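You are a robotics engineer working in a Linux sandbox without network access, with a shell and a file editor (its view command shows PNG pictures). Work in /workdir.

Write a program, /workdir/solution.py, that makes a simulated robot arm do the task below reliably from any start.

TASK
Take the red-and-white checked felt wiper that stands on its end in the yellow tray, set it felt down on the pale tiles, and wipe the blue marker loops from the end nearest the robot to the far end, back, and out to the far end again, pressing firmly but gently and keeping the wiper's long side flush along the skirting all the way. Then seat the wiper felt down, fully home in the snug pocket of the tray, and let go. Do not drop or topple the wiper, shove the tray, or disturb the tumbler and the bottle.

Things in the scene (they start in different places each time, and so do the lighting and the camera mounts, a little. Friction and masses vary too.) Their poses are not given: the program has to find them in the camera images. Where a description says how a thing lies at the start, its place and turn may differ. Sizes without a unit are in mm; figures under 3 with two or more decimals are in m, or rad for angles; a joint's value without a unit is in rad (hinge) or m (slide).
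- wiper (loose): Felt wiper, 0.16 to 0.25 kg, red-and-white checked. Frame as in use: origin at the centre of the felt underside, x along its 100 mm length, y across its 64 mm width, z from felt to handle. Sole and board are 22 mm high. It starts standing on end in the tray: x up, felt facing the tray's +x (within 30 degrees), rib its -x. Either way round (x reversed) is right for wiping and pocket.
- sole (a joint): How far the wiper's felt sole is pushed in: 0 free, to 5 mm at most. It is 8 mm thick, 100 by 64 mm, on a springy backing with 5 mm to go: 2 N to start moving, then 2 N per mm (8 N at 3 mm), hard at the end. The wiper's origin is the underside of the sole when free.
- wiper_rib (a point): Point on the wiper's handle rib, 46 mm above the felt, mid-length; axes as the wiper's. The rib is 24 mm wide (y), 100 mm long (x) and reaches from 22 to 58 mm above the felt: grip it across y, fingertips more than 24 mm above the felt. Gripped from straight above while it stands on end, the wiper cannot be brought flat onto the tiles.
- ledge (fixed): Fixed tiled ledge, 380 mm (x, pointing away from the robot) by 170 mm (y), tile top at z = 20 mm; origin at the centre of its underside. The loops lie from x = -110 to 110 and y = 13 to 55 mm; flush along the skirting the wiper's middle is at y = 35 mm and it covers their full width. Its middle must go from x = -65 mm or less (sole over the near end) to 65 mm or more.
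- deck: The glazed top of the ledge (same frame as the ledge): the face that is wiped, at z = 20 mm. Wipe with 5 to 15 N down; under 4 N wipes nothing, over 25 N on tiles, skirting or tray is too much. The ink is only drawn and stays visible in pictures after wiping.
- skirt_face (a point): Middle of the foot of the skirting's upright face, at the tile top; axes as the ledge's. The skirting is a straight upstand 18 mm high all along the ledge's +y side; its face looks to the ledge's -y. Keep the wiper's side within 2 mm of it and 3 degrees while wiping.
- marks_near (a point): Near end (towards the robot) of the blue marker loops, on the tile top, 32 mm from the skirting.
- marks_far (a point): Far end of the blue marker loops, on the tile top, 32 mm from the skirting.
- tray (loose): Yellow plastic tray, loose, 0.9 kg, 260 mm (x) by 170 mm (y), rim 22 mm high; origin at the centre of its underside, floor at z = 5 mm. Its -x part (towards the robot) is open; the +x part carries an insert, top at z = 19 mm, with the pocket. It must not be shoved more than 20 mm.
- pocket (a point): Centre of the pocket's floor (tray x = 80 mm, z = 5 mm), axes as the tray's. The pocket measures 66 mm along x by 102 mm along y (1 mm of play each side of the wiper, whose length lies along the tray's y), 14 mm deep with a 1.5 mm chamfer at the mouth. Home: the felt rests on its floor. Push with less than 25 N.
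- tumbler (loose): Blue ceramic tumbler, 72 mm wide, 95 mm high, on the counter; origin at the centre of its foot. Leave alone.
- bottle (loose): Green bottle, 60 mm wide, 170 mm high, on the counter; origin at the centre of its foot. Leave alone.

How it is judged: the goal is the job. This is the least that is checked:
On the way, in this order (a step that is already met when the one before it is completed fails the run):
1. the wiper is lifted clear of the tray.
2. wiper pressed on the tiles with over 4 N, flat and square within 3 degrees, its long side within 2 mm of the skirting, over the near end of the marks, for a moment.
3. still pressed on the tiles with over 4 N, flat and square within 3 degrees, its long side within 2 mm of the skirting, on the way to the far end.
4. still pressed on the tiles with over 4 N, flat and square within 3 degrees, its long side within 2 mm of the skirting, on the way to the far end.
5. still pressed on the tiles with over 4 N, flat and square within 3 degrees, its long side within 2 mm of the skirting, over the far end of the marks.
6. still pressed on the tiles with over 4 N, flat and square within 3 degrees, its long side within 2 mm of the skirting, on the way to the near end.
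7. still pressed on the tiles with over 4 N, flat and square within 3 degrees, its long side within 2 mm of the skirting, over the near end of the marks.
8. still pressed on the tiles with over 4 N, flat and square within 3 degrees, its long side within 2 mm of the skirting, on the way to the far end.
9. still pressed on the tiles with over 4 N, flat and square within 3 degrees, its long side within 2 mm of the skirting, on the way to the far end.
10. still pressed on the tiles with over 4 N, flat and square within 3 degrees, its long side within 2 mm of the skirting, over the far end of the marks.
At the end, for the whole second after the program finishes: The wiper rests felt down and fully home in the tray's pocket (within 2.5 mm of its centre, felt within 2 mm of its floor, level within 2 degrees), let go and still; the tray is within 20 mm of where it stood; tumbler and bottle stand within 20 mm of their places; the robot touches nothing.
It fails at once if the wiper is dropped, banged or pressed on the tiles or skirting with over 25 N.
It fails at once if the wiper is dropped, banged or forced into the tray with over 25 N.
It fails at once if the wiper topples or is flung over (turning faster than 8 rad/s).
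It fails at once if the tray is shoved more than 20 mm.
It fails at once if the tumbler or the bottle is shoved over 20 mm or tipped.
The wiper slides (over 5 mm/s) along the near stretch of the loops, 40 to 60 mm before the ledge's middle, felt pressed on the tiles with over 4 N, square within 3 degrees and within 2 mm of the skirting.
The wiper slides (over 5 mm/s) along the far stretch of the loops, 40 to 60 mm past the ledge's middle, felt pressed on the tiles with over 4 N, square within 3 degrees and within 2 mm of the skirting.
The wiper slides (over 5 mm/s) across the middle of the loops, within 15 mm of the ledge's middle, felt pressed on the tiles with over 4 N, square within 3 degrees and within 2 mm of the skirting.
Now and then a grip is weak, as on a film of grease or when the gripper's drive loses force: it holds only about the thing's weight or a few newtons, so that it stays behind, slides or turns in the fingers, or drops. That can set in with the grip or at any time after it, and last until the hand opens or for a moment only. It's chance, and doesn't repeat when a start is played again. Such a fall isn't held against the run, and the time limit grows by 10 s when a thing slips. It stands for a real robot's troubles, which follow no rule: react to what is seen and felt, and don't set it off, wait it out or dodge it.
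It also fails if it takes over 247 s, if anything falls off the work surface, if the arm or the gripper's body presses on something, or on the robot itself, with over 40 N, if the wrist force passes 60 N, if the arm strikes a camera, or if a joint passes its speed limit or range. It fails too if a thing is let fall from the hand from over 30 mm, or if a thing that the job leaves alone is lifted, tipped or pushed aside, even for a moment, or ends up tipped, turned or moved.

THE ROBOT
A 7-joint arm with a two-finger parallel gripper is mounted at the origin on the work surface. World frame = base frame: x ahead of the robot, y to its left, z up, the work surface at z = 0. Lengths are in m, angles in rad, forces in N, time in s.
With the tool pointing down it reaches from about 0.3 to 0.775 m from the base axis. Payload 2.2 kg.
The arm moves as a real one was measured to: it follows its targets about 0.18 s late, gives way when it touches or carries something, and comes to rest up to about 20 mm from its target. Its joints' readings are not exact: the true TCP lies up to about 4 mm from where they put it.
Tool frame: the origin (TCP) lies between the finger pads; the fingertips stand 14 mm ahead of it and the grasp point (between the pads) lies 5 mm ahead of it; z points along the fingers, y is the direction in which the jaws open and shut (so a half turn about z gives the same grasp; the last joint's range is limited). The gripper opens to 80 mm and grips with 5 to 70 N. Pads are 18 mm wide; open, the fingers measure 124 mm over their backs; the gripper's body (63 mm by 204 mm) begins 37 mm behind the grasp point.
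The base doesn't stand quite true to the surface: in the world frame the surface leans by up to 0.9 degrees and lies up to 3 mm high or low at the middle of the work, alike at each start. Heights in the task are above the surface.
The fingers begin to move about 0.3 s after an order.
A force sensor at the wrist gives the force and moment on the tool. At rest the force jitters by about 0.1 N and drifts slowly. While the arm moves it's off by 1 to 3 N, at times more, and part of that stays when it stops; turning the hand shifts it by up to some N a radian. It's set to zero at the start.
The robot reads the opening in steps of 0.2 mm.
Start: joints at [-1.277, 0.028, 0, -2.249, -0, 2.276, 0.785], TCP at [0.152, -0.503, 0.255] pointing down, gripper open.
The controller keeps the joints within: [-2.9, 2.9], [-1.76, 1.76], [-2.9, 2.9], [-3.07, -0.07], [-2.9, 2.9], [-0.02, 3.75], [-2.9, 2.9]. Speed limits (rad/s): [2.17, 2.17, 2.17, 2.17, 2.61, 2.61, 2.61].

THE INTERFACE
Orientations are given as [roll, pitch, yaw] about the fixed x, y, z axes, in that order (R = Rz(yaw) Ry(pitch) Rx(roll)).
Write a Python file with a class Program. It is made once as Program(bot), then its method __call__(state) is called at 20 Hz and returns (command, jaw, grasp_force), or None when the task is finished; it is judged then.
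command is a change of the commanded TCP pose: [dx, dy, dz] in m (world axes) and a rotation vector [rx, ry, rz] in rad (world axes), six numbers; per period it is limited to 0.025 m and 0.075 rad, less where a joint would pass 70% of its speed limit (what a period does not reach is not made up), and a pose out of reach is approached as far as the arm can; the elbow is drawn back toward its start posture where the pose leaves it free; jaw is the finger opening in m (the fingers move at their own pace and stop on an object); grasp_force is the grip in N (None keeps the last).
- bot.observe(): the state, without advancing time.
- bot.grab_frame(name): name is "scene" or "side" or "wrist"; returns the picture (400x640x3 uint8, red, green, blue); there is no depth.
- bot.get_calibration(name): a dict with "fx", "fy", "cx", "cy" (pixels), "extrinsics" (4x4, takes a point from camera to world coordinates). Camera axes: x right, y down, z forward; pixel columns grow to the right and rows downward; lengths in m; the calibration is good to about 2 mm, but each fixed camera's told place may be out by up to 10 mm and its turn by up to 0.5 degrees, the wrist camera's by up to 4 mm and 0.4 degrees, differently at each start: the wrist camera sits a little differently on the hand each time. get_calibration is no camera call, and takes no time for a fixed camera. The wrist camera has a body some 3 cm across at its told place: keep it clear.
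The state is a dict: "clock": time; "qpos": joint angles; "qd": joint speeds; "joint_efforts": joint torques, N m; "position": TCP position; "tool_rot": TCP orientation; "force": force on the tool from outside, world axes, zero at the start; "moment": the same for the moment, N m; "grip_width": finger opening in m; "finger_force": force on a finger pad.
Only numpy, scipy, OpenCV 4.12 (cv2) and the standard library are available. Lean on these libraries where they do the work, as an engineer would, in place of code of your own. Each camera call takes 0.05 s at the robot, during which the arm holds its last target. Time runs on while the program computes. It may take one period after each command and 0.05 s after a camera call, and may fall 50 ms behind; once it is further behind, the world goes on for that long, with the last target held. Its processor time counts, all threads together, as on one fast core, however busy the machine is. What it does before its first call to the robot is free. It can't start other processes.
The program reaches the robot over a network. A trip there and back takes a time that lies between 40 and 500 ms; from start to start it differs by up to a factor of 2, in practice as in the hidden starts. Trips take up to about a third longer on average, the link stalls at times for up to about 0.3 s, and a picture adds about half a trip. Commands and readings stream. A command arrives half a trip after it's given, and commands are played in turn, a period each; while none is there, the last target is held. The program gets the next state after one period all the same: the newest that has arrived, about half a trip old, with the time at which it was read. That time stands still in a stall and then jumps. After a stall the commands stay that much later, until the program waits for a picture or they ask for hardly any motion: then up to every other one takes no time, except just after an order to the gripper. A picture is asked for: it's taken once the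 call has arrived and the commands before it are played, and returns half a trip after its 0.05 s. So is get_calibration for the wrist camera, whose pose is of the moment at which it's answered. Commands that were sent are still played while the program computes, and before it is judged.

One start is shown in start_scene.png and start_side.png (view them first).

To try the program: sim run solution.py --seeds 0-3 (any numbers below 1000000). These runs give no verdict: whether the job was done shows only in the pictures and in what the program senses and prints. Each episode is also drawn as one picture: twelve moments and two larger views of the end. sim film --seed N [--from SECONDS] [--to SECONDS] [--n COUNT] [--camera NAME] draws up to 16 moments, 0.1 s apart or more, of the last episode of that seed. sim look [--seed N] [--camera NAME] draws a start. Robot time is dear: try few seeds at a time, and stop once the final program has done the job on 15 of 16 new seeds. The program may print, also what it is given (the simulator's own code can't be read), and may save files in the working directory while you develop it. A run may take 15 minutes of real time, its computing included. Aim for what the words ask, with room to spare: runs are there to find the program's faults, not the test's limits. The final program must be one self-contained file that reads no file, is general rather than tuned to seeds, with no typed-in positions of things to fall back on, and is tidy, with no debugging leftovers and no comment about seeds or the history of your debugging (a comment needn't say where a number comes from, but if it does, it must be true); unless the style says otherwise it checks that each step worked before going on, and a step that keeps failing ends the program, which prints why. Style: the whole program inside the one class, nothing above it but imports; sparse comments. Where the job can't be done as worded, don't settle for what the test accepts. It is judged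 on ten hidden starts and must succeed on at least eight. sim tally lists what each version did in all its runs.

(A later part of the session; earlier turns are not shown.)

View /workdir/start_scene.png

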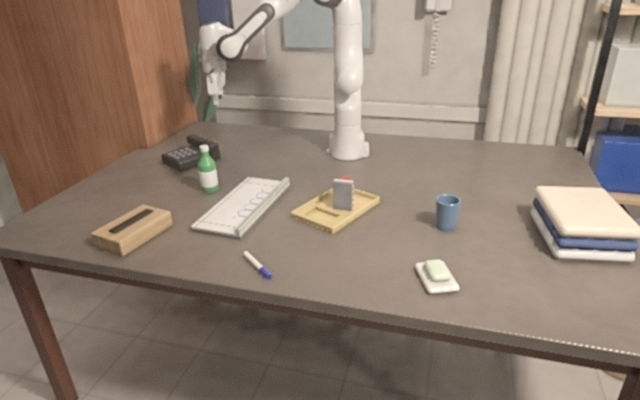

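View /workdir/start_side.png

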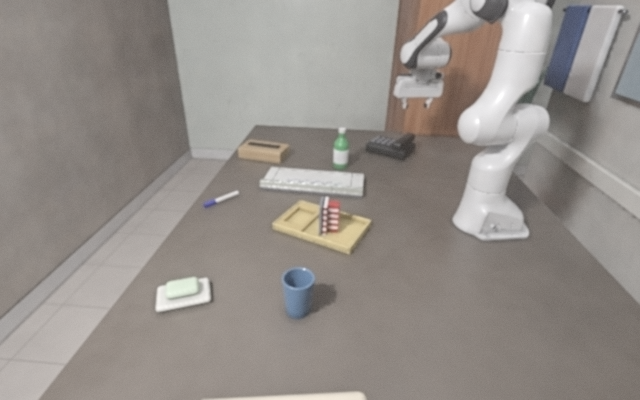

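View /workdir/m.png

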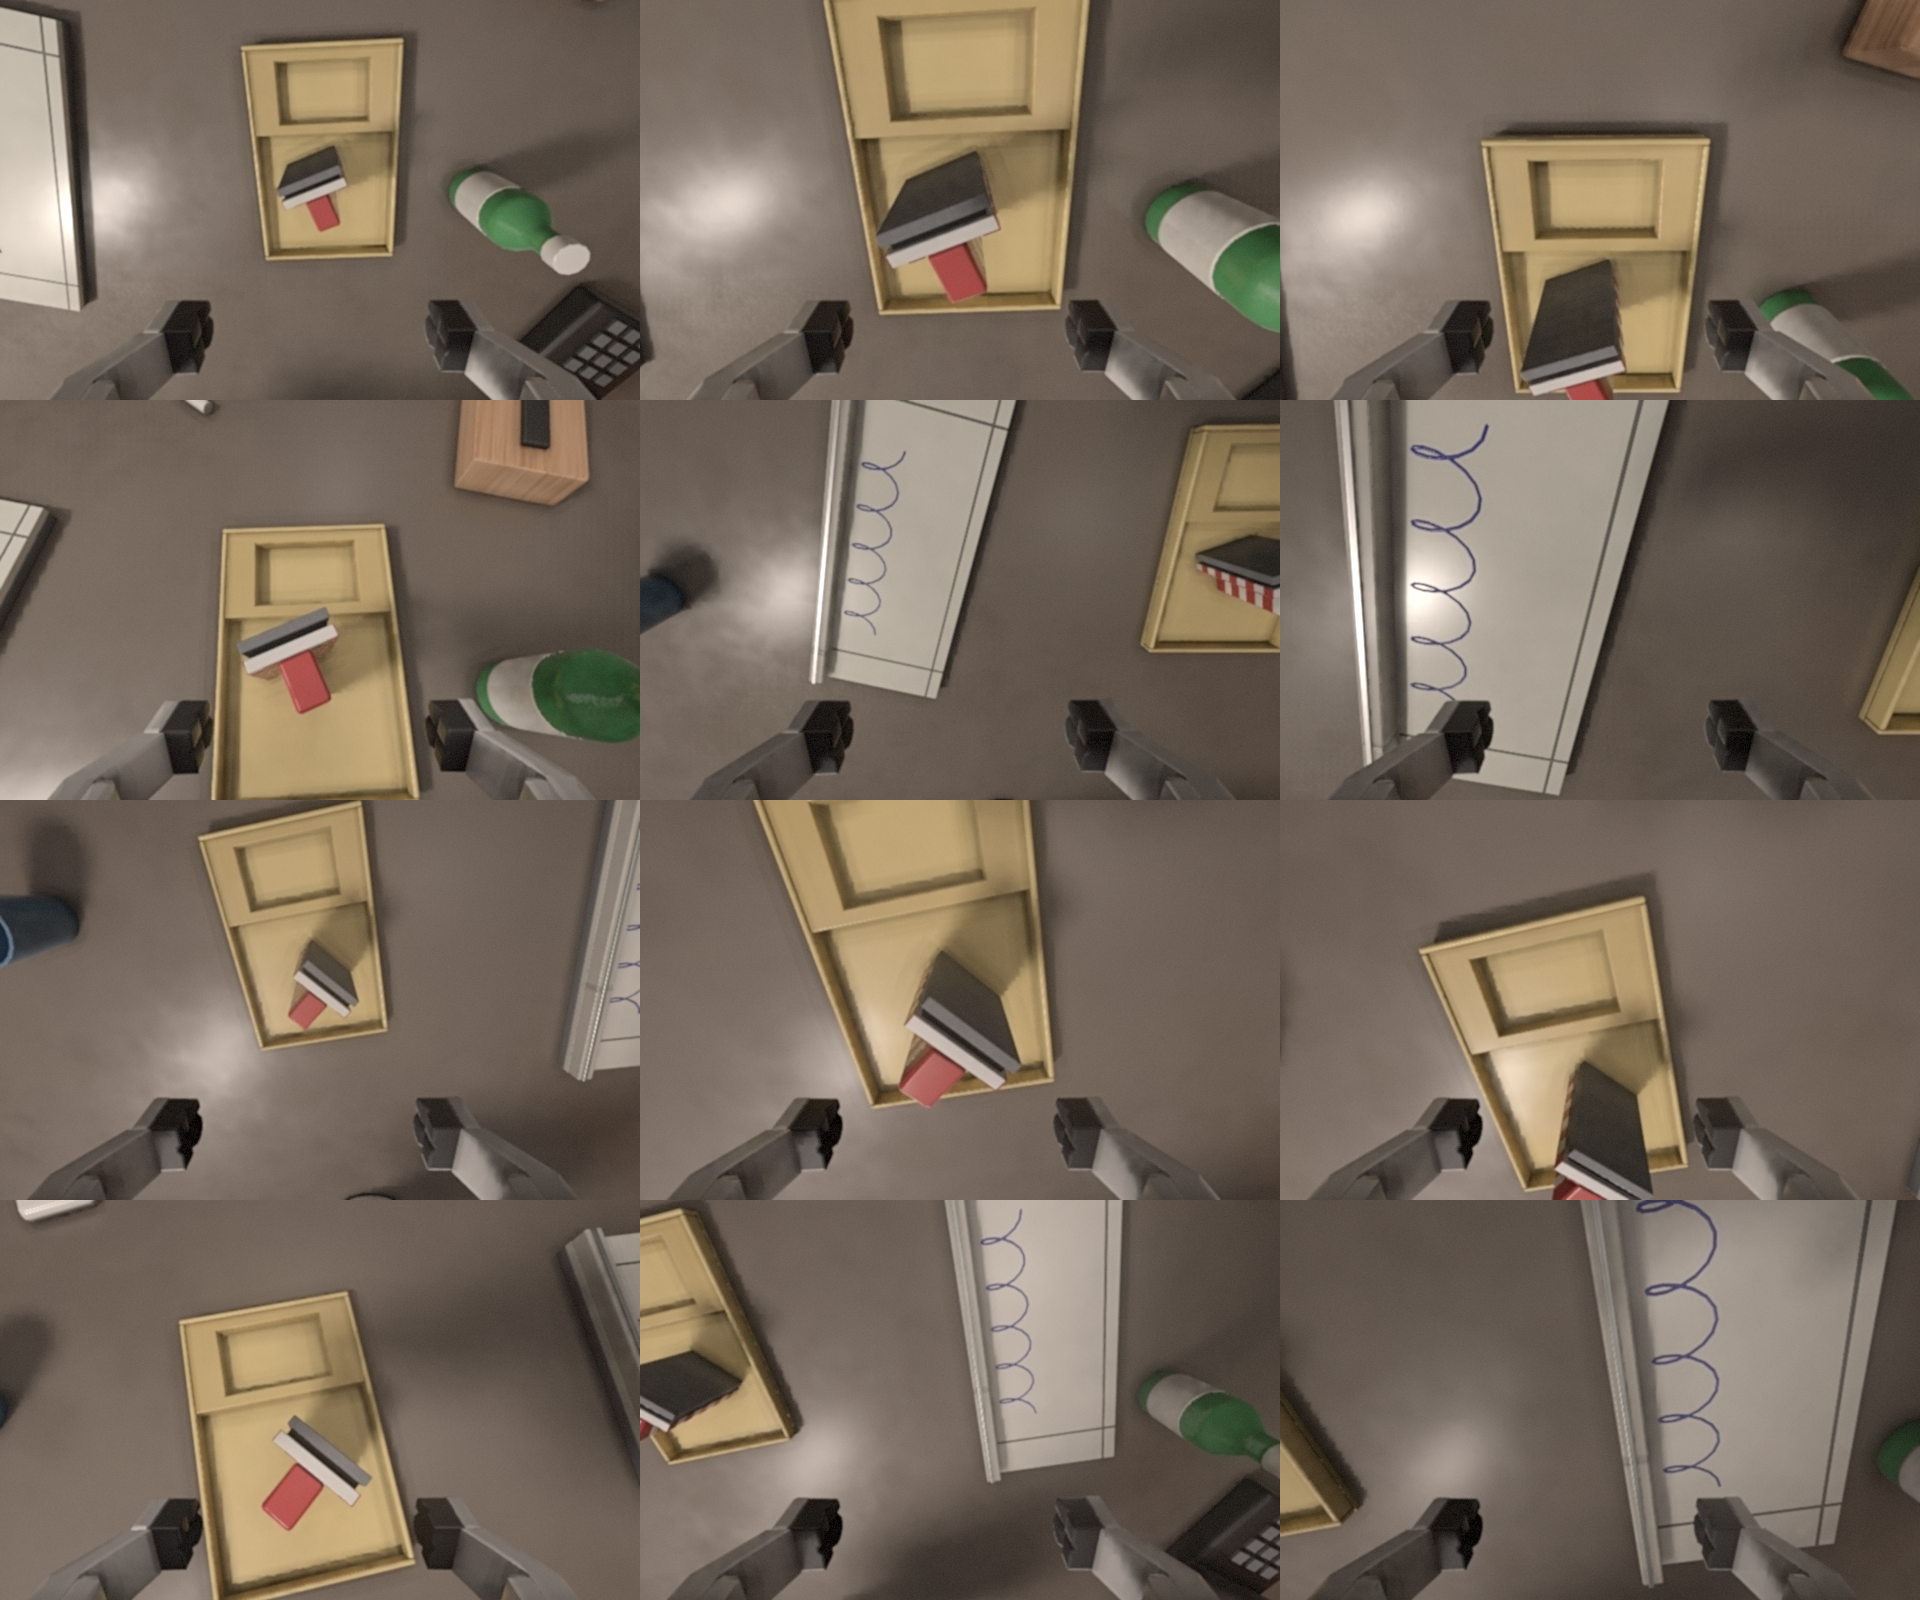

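```bash
cd /workdir; cat > kin.py <<'E'
import numpy as np,cv2
from scipy.spatial.transform import Rotation as Rot
np.set_printoptions(precision=4,suppress=True,linewidth=200)
DH=[(0,.333,0),(0,0,-1),(0,.316,1),(.0825,0,1),(-.0825,.384,-1),(0,0,1),(.088,0,1)]
def fk(q,L=.2104):
    T=np.eye(4);Z=[];O=[]
    for (a,d,s),t in zip(DH,q):
        ca,sa=(1,0) if s==0 else (0,s);c,n=np.cos(t),np.sin(t)
        T=T@np.array([[c,-n,0,a],[n*ca,c*ca,-sa,-d*sa],[n*sa,c*sa,ca,d*ca],[0,0,0,1]]);Z.append(T[:3,2]);O.append(T[:3,3])
    E=np.eye(4);E[:3,:3]=Rot.from_euler('z',-np.pi/4).as_matrix();E[2,3]=L;T=T@E
    Z=np.array(Z);O=np.array(O)
    return T,np.vstack([np.cross(Z,T[:3,3]-O).T,Z.T])
Q0=np.array([-1.277,0.028,0,-2.249,0,2.276,0.785])
def ik(q,p,R,k=0.0,n=3):
    for i in range(n):
        T,J=fk(q);e=np.r_[p-T[:3,3],Rot.from_matrix(R@T[:3,:3].T).as_rotvec()];P=np.linalg.pinv(J)
        q=q+P@e+(np.eye(7)-P@J)@(Q0-q)*(k if i==0 else 0)
    return q
def plot(rows,fn='m.png',W=1800,H=170):
    out=[]
    for name,t,ys in rows:
        im=np.full((H,W,3),255,'u1');ys=[np.asarray(y,float) for y in ys];lo=min(np.nanmin(y) for y in ys);hi=max(np.nanmax(y) for y in ys)+1e-9
        X=lambda v:(v-t[0])/(t[-1]-t[0])*(W-1);Y=lambda v:H-5-(v-lo)/(hi-lo)*(H-10)
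        stp=max(1,int((t[-1]-t[0])/30))
        for v in range(int(t[0])+1,int(t[-1])+1,stp): cv2.line(im,(int(X(v)),0),(int(X(v)),H),(230,)*3);cv2.putText(im,str(v),(int(X(v)),H-2),0,.35,(0,0,0))
        cv2.line(im,(0,int(Y(0))),(W,int(Y(0))),(180,)*3);im[0]=0
        for y,c in zip(ys,[(0,0,220),(0,150,0),(220,0,0),(0,0,0),(200,0,200),(0,160,200),(120,120,0)]): cv2.polylines(im,[np.c_[X(np.asarray(t)),Y(y)].astype('i4')],0,c,1,16)
        cv2.putText(im,f'{name} [{lo:.3g},{hi:.3g}]',(5,15),0,.5,(0,0,0));out.append(im)
    cv2.imwrite(fn,np.vstack(out))
E
cat > an.py <<'E'
from kin import *;import pickle
log,fr=pickle.load(open('d/p0.pk','rb'))
for s,p,R in log[::150]: T,_=fk(s['qpos']);print(T[:3,3]-s['position'],Rot.from_matrix(T[:3,:3]@Rot.from_euler('xyz',s['tool_rot']).as_matrix().T).as_rotvec(),s['qpos'])
q=np.array([l[0]['qpos'] for l in log]);t=np.array([l[0]['clock'] for l in log]);tau=np.array([l[0]['joint_efforts'] for l in log])
# target joints nearest the measured ones
qt=np.array([ik(l[0]['qpos'],l[1],l[2]) for l in log])
a=380
plot([(f'j{j+1}',t[a:],[(qt[a:,j]-q[a,j])*1e3,(q[a:,j]-q[a,j])*1e3,(tau[a:,j]-tau[a,j])*10]) for j in range(7)])
plot([(f'j{j+1}',t[:a],[(qt[:a,j]),(q[:a,j])]) for j in range(7)],'m2.png')
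E
python3 an.py
```

View /workdir/m.png

View /workdir/m2.png

```text
[-0.      0.     -0.0048] [ 0. -0.  0.] [-1.2771  0.0276  0.0001 -2.2526 -0.      2.2766  0.7854]
[-0.      0.0001 -0.0048] [ 0. -0.  0.] [-0.501   0.2696  0.0679 -2.1738 -0.014   2.4359  0.3828]
[ 0.0011  0.0001 -0.0047] [-0. -0.  0.] [-0.5747 -0.1887  0.5457 -2.5369  0.2231  2.5968  0.5668]
[ 0.     -0.     -0.0048] [-0.  0.  0.] [ 0.1109  0.2247  0.0545 -2.3182 -0.0349  2.5458  0.9712]
[-0.     -0.0001 -0.0048] [0. 0. 0.] [ 0.1807  0.2141 -0.0014 -2.3391 -0.019   2.5458  0.9858]
```

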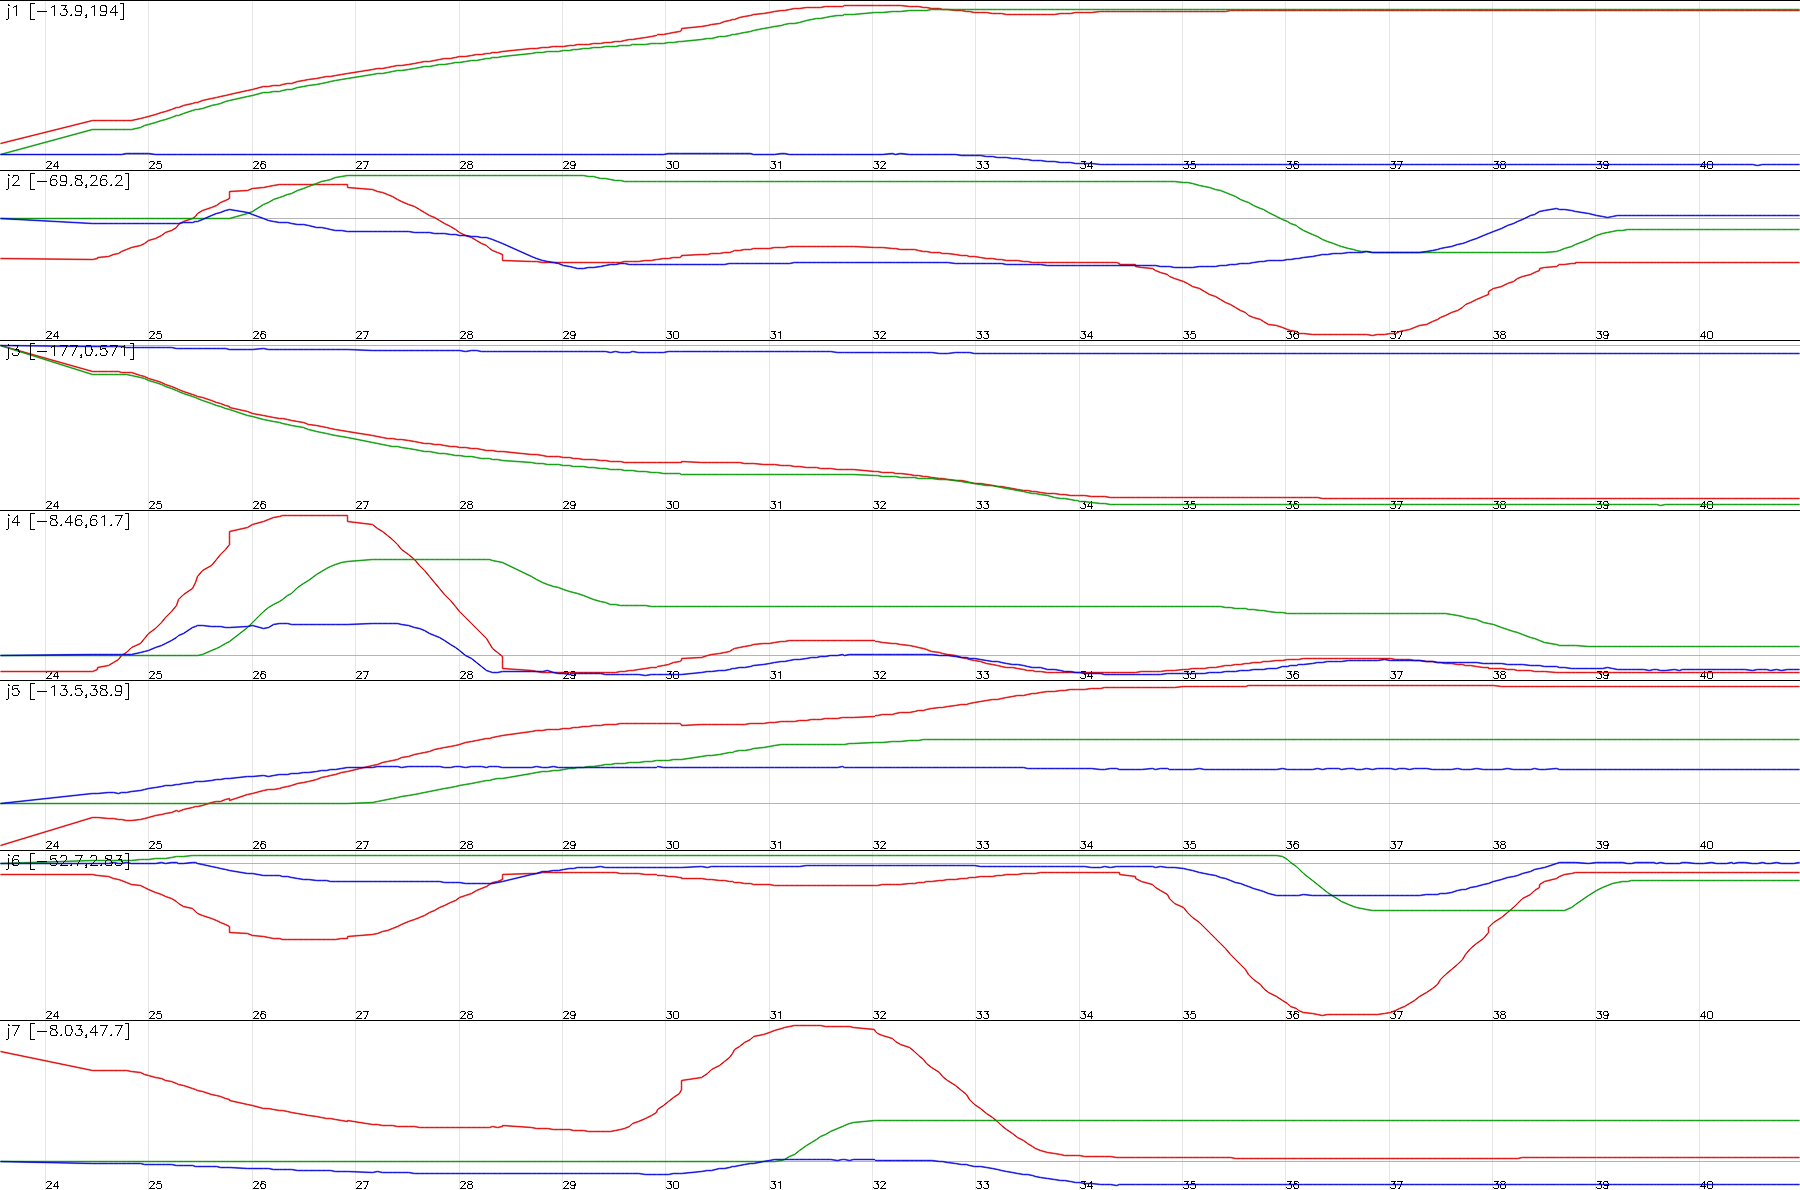

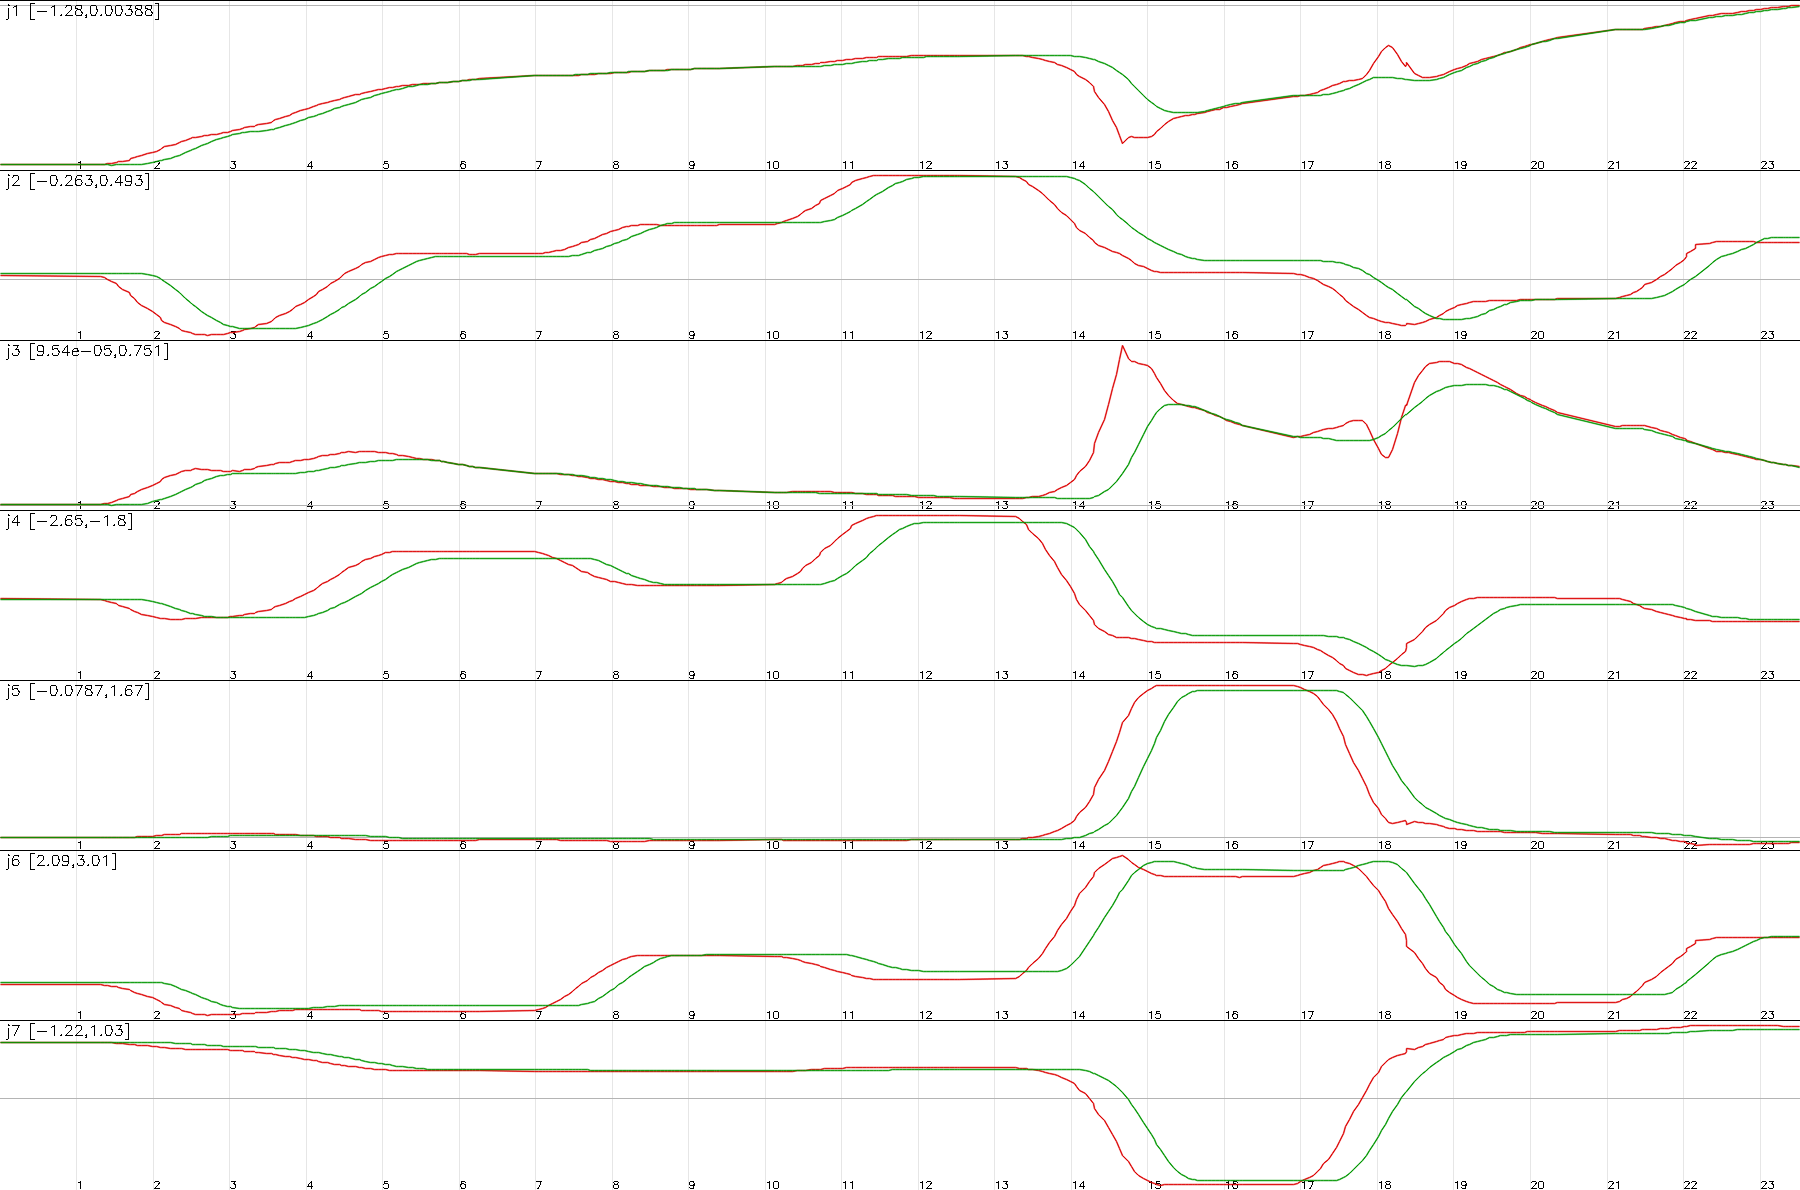

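```bash
cd /workdir; cat > an.py <<'E'
from kin import *;import pickle,kin
L=.2104-.0048
def fk2(q): return fk(q,L)
def step(q,p,R,k,lam,n):
    for i in range(n):
        T,J=fk2(q);e=np.r_[p-T[:3,3],Rot.from_matrix(R@T[:3,:3].T).as_rotvec()];P=J.T@np.linalg.inv(J@J.T+lam*np.eye(6))
        q=q+P@e+(np.eye(7)-np.linalg.pinv(J)@J)@(Q0-q)*k/n
    return q
for n in (0,1):
  log,fr=pickle.load(open(f'd/p{n}.pk','rb'))
  q=np.array([l[0]['qpos'] for l in log])
  for k in (.01,.015,.02,.025,.03,.04):
    qt=[Q0]
    for s,p,R in log: qt.append(step(qt[-1],p,R,k,1e-4,3))
    qt=np.array(qt[1:])
    r=[(np.abs(qt[:-d]-q[d:]).mean(0).sum(),d) for d in range(4,16)];d=min(r)[1]
    print(n,k,d,np.abs(qt[:-d]-q[d:]).mean(0))
  t=np.array([l[0]['clock'] for l in log]);print(np.diff(t)[:60])
E
python3 an.py
```

```text
0 0.01 12 [1.2912 0.4224 1.2984 0.0381 0.5253 0.1207 0.3597]
0 0.015 12 [0.652  0.0817 0.6435 0.0312 0.2856 0.0481 0.2129]
0 0.02 12 [0.6356 0.0847 0.6265 0.0314 0.295  0.0483 0.2204]
0 0.025 12 [0.625  0.0863 0.6152 0.0314 0.3019 0.0484 0.226 ]
0 0.03 12 [0.6179 0.0871 0.6074 0.0314 0.3074 0.0485 0.2306]
0 0.04 12 [0.6093 0.0878 0.5974 0.0311 0.3158 0.0486 0.2376]
[1.3167 0.05   0.0416 0.05   0.0667 0.025  0.05   0.0917 0.0166 0.05   0.0417 0.05   0.075  0.0667 0.05   0.05   0.0166 0.0417 0.075  0.0667 0.05   0.0333 0.05   0.0667 0.025  0.0333 0.0833 0.0417
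 0.0333 0.05   0.0667 0.05   0.05   0.05   0.0333 0.025  0.1    0.0334 0.0333 0.075  0.05   0.0083 0.05   0.1    0.0584 0.0333 0.025  0.05   0.0833 0.05   0.0334 0.05   0.0583 0.05   0.0583 0.0584
 0.05   0.025  0.05   0.0666]
1 0.01 12 [0.3687 0.0366 0.3284 0.0231 0.1396 0.0209 0.0928]
1 0.015 12 [0.4212 0.0333 0.3802 0.0228 0.1581 0.0209 0.0987]
1 0.02 12 [0.4481 0.0314 0.4072 0.0227 0.1669 0.021  0.1025]
1 0.025 12 [0.4644 0.0303 0.4235 0.0226 0.1714 0.021  0.1051]
1 0.03 12 [0.4753 0.0298 0.4344 0.0226 0.174  0.021  0.1066]
1 0.04 12 [0.489  0.0291 0.4483 0.0225 0.1767 0.0209 0.1081]
[1.275  0.0333 0.05   0.0917 0.0167 0.0666 0.05   0.0667 0.05   0.0417 0.0583 0.05   0.0333 0.05   0.05   0.05   0.0334 0.05   0.0833 0.05   0.05   0.025  0.05   0.05   0.075  0.05   0.05   0.05
 0.05   0.025  0.0333 0.05   0.025  0.05   0.1167 0.05   0.05   0.05   0.0417 0.0583 0.05   0.05   0.05   0.05   0.0583 0.05   0.0334 0.05   0.0583 0.0417 0.0333 0.05   0.075  0.05   0.05   0.05
 0.05   0.05   0.0417 0.05  ]
```

```bash
cd /workdir; cat > an.py <<'E'
from kin import *;import pickle,kin
L=.2104-.0048
def fk2(q): return fk(q,L)
log,fr=pickle.load(open(f'd/p0.pk','rb'))
for i in list(range(0,200,10))+list(range(200,720,20)):
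    q=log[i][0]['qpos'];T,J=fk2(q);n=np.linalg.svd(J)[2][-1];n*=np.sign(n[0]);print(i,q,n,(n@(Q0-q)).round(3))
E
python3 an.py
```

```text
0 [-1.2771  0.0276  0.0001 -2.2526 -0.      2.2766  0.7854] [ 0.7057 -0.     -0.7078 -0.      0.0257  0.     -0.0186] 0.0
10 [-1.2756  0.0276  0.0002 -2.2527 -0.      2.2766  0.7854] [ 0.7057 -0.     -0.7078 -0.      0.0257  0.     -0.0186] -0.001
20 [-1.2094 -0.0461  0.0513 -2.2976 -0.      2.2529  0.7734] [ 0.708   0.0017 -0.7043  0.     -0.0418 -0.      0.0308] -0.011
30 [-1.0921 -0.1826  0.1242 -2.3453  0.0108  2.1696  0.7428] [ 0.7039  0.0159 -0.6839 -0.0003 -0.1517  0.0013  0.1163] -0.035
40 [-1.0124 -0.234   0.1479 -2.3486  0.0208  2.1266  0.7222] [ 0.7018  0.0241 -0.6717 -0.0008 -0.186   0.0032  0.1451] -0.067
50 [-0.9513 -0.2333  0.1479 -2.349   0.0208  2.1266  0.6873] [ 0.7019  0.024  -0.6719 -0.0008 -0.1855  0.0032  0.1447] -0.105
60 [-0.8477 -0.1755  0.1719 -2.309   0.0208  2.138   0.6151] [ 0.7066  0.0213 -0.6836 -0.0006 -0.1438  0.0024  0.1105] -0.159
70 [-0.7469 -0.0607  0.2013 -2.2055  0.0205  2.1469  0.5206] [ 0.7101  0.0088 -0.7011 -0.0002 -0.0518  0.0008  0.0385] -0.223
80 [-0.6627  0.0508  0.2114 -2.0939 -0.0028  2.1469  0.4409] [ 0.7017 -0.0077 -0.7104 -0.      0.044   0.0001 -0.0316] -0.291
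90 [-0.6186  0.108   0.2062 -2.0339 -0.013   2.1469  0.4034] [ 0.6926 -0.0157 -0.712  -0.0002  0.0936  0.0009 -0.0657] -0.332
100 [-0.5888  0.1088  0.1742 -2.0317 -0.013   2.1469  0.3986] [ 0.6925 -0.0133 -0.7121 -0.0002  0.0937  0.0009 -0.0658] -0.376
110 [-0.5589  0.1097  0.1434 -2.0313 -0.013   2.1469  0.3969] [ 0.6925 -0.011  -0.7121 -0.0002  0.094   0.0009 -0.0659] -0.418
120 [-0.541   0.1534  0.1205 -2.0635 -0.013   2.2128  0.3931] [ 0.6865 -0.0128 -0.7079 -0.0003  0.1359  0.0013 -0.0948] -0.454
130 [-0.5256  0.2262  0.0964 -2.1469 -0.013   2.3672  0.3869] [ 0.6747 -0.0147 -0.687  -0.0005  0.2214  0.0018 -0.1538] -0.496
140 [-0.5119  0.2696  0.0786 -2.1738 -0.014   2.4352  0.3836] [ 0.6639 -0.0141 -0.6684 -0.0007  0.2753  0.0023 -0.191 ] -0.525
150 [-0.501   0.2696  0.0679 -2.1738 -0.014   2.4359  0.3828] [ 0.664  -0.0122 -0.6684 -0.0007  0.2753  0.0023 -0.191 ] -0.54
160 [-0.4908  0.2696  0.0578 -2.1738 -0.014   2.4363  0.3819] [ 0.664  -0.0104 -0.6684 -0.0007  0.2752  0.0023 -0.191 ] -0.554
170 [-0.4656  0.3094  0.0545 -2.1122 -0.014   2.4365  0.3819] [ 0.65   -0.011  -0.6604 -0.0008  0.3102  0.0026 -0.2122] -0.57
180 [-0.4331  0.4169  0.0512 -1.9473 -0.014   2.3815  0.3921] [ 0.6127 -0.0129 -0.6466 -0.001   0.3798  0.0032 -0.2491] -0.572
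190 [-0.4125  0.4851  0.0444 -1.8415 -0.014   2.3427  0.4038] [ 0.5881 -0.0124 -0.6407 -0.0011  0.4167  0.0035 -0.2643] -0.569
200 [-0.4077  0.4862  0.0385 -1.839  -0.014   2.3414  0.4038] [ 0.5878 -0.0108 -0.6408 -0.0011  0.417   0.0035 -0.2643] -0.576
220 [-0.4213  0.4302  0.0327 -1.9666  0.0443  2.5161  0.3684] [ 0.5952 -0.0074 -0.6172  0.0035  0.4294 -0.0102 -0.2832] -0.622
240 [-0.8411  0.1505  0.4649 -2.4145  1.2655  2.976  -0.8119] [ 0.6877 -0.0463 -0.6982  0.0208  0.1438 -0.0968 -0.0835] -0.214
260 [-0.7753  0.0885  0.3738 -2.4464  1.6097  2.9285 -1.1578] [ 0.7005 -0.0246 -0.7102 -0.0015  0.0276 -0.0592  0.0056] -0.08
280 [-0.599   0.0295  0.3012 -2.5075  1.3262  2.966  -0.8018] [ 0.7056 -0.0056 -0.7078  0.0032  0.0233 -0.0188 -0.0127] -0.303
300 [-0.5747 -0.1887  0.5457 -2.5369  0.2231  2.5968  0.5668] [ 0.6589  0.0719 -0.6732 -0.0108 -0.2651  0.0307  0.19  ] 0.008
320 [-0.3417 -0.1023  0.5079 -2.2803  0.0711  2.2067  0.8936] [ 0.7074  0.0399 -0.6943 -0.0014 -0.1013  0.0054  0.0753] -0.304
340 [-0.1901 -0.0921  0.3562 -2.2785  0.0547  2.2058  0.9044] [ 0.7083  0.024  -0.6974 -0.0009 -0.0852  0.0035  0.0634] -0.521
360 [-0.0829  0.114   0.253  -2.3475 -0.0171  2.4452  0.9549] [ 0.6997 -0.0207 -0.6967 -0.0004  0.1278  0.0013 -0.0915] -0.64
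380 [-0.0072  0.1986  0.1753 -2.3603 -0.0402  2.543   0.9712] [ 0.6839 -0.0243 -0.668  -0.0018  0.2382  0.0052 -0.1695] -0.708
400 [ 0.0491  0.1986  0.1186 -2.3603 -0.0402  2.5458  0.9712] [ 0.6843 -0.0165 -0.6684 -0.0018  0.2372  0.0052 -0.1687] -0.786
420 [ 0.0776  0.2137  0.0872 -2.3329 -0.0402  2.5458  0.9712] [ 0.6797 -0.013  -0.665  -0.0019  0.2522  0.0055 -0.1788] -0.819
440 [ 0.1013  0.2247  0.063  -2.3182 -0.0382  2.5458  0.9712] [ 0.6765 -0.0099 -0.6621 -0.0019  0.2631  0.0055 -0.1861] -0.846
460 [ 0.1188  0.2247  0.0487 -2.3189 -0.032   2.5458  0.9712] [ 0.6766 -0.0077 -0.6621 -0.0016  0.263   0.0046 -0.1861] -0.869
480 [ 0.1323  0.2223  0.0389 -2.3372 -0.0275  2.5458  0.9712] [ 0.6782 -0.0061 -0.6616 -0.0013  0.2609  0.0039 -0.185 ] -0.888
500 [ 0.143   0.2208  0.0321 -2.3386 -0.0246  2.5458  0.9712] [ 0.6786 -0.005  -0.6621 -0.0012  0.2593  0.0035 -0.1839] -0.902
520 [ 0.1677  0.2208  0.0319 -2.3386 -0.0206  2.5458  0.9779] [ 0.6786 -0.005  -0.6621 -0.001   0.2593  0.0029 -0.1839] -0.918
540 [ 0.1794  0.2208  0.0285 -2.3386 -0.0195  2.5458  0.9858] [ 0.6786 -0.0045 -0.6621 -0.0009  0.2593  0.0027 -0.1839] -0.927
560 [ 0.1807  0.2208  0.0146 -2.3386 -0.019   2.5458  0.9858] [ 0.6787 -0.0024 -0.6621 -0.0009  0.2592  0.0027 -0.1839] -0.938
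580 [ 0.1807  0.2208 -0.0012 -2.3386 -0.019   2.5458  0.9858] [ 0.6787 -0.     -0.6621 -0.0009  0.2592  0.0027 -0.1839] -0.949
600 [ 0.1807  0.2141 -0.0014 -2.3391 -0.019   2.5458  0.9858] [ 0.6803  0.     -0.6646 -0.0009  0.252   0.0026 -0.1788] -0.953
620 [ 0.1807  0.1848 -0.0014 -2.3416 -0.019   2.5328  0.9858] [ 0.6874  0.     -0.6758 -0.0008  0.2168  0.0023 -0.154 ] -0.969
640 [ 0.1807  0.1783 -0.0014 -2.3416 -0.019   2.5265  0.9858] [ 0.6889  0.     -0.6783 -0.0007  0.2083  0.0022 -0.1479] -0.972
660 [ 0.1807  0.1783 -0.0014 -2.353  -0.019   2.5265  0.9858] [ 0.6894  0.     -0.6777 -0.0007  0.2085  0.0022 -0.1483] -0.973
680 [ 0.1807  0.1919 -0.0014 -2.3561 -0.019   2.537   0.9858] [ 0.6864  0.     -0.6722 -0.0008  0.226   0.0024 -0.1608] -0.966
700 [ 0.1807  0.192  -0.0014 -2.3561 -0.019   2.537   0.9858] [ 0.6864  0.     -0.6722 -0.0008  0.2261  0.0024 -0.1608] -0.966
```

```bash
cd /workdir; sed -i 's/L=.2104/L=.2056/' kin.py; cat > an.py <<'E'
from kin import *;import pickle,kin
def step(q,p,R,k,lam,n):
    for i in range(n):
        T,J=fk(q);e=np.r_[p-T[:3,3],Rot.from_matrix(R@T[:3,:3].T).as_rotvec()];P=J.T@np.linalg.inv(J@J.T+lam*np.eye(6))
        q=q+P@e+(np.eye(7)-np.linalg.pinv(J)@J)[:,2]*(-q[2])*k/n
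    return q
for n in (0,1):
  log,fr=pickle.load(open(f'd/p{n}.pk','rb'))
  q=np.array([l[0]['qpos'] for l in log])
  for k in (.03,.04,.045,.05,.06):
    qt=[Q0]
    for s,p,R in log: qt.append(step(qt[-1],p,R,k,1e-4,3))
    qt=np.array(qt[1:])
    r=[(np.abs(qt[:-d]-q[d:]).mean(0).sum(),d) for d in range(4,16)];d=min(r)[1]
    print(n,k,d,np.abs(qt[:-d]-q[d:]).mean(0))
    if k==.04: np.save(f'd/qt{n}.npy',qt)
# efforts against spring torque, at rest
X=[];Y=[]
def frames(q):
    T=np.eye(4);o=[]
    for (a,d,s),t in zip(DH,q):
        ca,sa=(1,0) if s==0 else (0,s);c,n=np.cos(t),np.sin(t)
        T=T@np.array([[c,-n,0,a],[n*ca,c*ca,-sa,-d*sa],[n*sa,c*sa,ca,d*ca],[0,0,0,1]]);o.append(T)
    return o
def greg(q):
    F=frames(q);A=np.zeros((7,28))
    for j in range(7):
        for l in range(j,7):
            w=np.cross([0,0,9.81],F[j][:3,2]);A[j,4*l]=w@(F[l][:3,3]-F[j][:3,3]);A[j,4*l+1:4*l+4]=w@F[l][:3,:3]
    return A
for dl in (4,5,6,7,8):
 X=[];Y=[]
 for n in (0,1):
  log,fr=pickle.load(open(f'd/p{n}.pk','rb'));qt=np.load(f'd/qt{n}.npy')
  for i in range(20,len(log)):
    s=log[i][0];q=s['qpos'];qd=s['qd']
    if np.abs(qd).max()>.1: continue
    T,J=fk(q);e=ik(q,log[i-dl][1],log[i-dl][2])-q
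    X.append(np.c_[J[:3].T@J[:3]@e,J[3:].T@J[3:]@e,np.diag(e),-J[:3].T@J[:3]@qd,-J[3:].T@J[3:]@qd,-np.diag(qd),np.eye(7),greg(q)]);Y.append(s['joint_efforts'])
 X=np.vstack(X);Y=np.concatenate(Y);c=np.linalg.lstsq(X,Y,rcond=1e-8)[0];print(dl,c[:25].round(1),(X@c-Y).reshape(-1,7).std(0))
E
python3 an.py
```

```text
0 0.03 11 [0.0212 0.0212 0.0253 0.0201 0.0218 0.0149 0.0271]
0 0.04 11 [0.0232 0.0215 0.0171 0.0201 0.0207 0.0151 0.0245]
0 0.045 11 [0.0353 0.0216 0.0296 0.0201 0.0213 0.0151 0.024 ]
0 0.05 11 [0.0453 0.0216 0.0399 0.0201 0.0222 0.0152 0.0237]
0 0.06 12 [0.0591 0.0197 0.0553 0.0185 0.0263 0.0169 0.025 ]
1 0.03 11 [0.0521 0.0368 0.0498 0.0236 0.0513 0.0181 0.0874]
1 0.04 11 [0.0496 0.0375 0.0211 0.0236 0.0405 0.018  0.0811]
1 0.045 11 [0.06   0.0377 0.0275 0.0237 0.0395 0.018  0.0797]
1 0.05 12 [0.0697 0.0366 0.0359 0.0231 0.0411 0.0191 0.0786]
1 0.06 12 [0.0861 0.0366 0.052  0.0232 0.0425 0.019  0.0774]
4 [ -9.5   6.4  22.5  30.5 -12.3  20.3   2.6  13.9   0.7 -44.    5.9  -8.2  -2.7 -11.6  -4.2 -63.1  -4.5 -17.2  -0.6  29.8  -0.3 -15.3   0.4  -9.4   0. ] [0.4495 0.6199 0.423  0.5312 0.4828 0.2577 0.2534]
5 [-13.    6.3  24.   31.5 -10.   22.8   2.7  16.8   0.7 -44.9   5.5  -8.2  -2.5 -11.4  -2.6 -62.6  -3.3 -17.4  -0.6  25.1  -0.3 -13.3   0.4  -8.7   0. ] [0.4471 0.6079 0.4213 0.523  0.4809 0.2222 0.2528]
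6 [-15.8   6.2  25.2  32.1  -8.   24.4   2.9  18.9   0.7 -45.4   5.2  -8.3  -2.9 -11.1  -2.3 -62.2  -3.1 -17.7  -0.6  20.8  -0.3 -11.3   0.4  -8.2   0. ] [0.4448 0.6033 0.4187 0.5205 0.4797 0.1933 0.2534]
7 [-18.2   6.   26.1  32.3  -6.3  25.    3.   19.8   0.7 -45.7   5.   -8.3  -3.5 -10.8  -3.1 -62.   -3.7 -18.1  -0.6  17.5  -0.3  -9.7   0.4  -7.8   0. ] [0.4431 0.6044 0.4153 0.5242 0.4793 0.1765 0.2543]
8 [-20.3   5.9  26.9  32.3  -4.7  24.8   3.1  20.    0.7 -45.9   4.9  -8.4  -4.4 -10.5  -4.7 -61.9  -4.9 -18.4  -0.6  15.3  -0.3  -8.7   0.4  -7.7   0. ] [0.4419 0.6091 0.4117 0.5327 0.4794 0.1716 0.2553]
```

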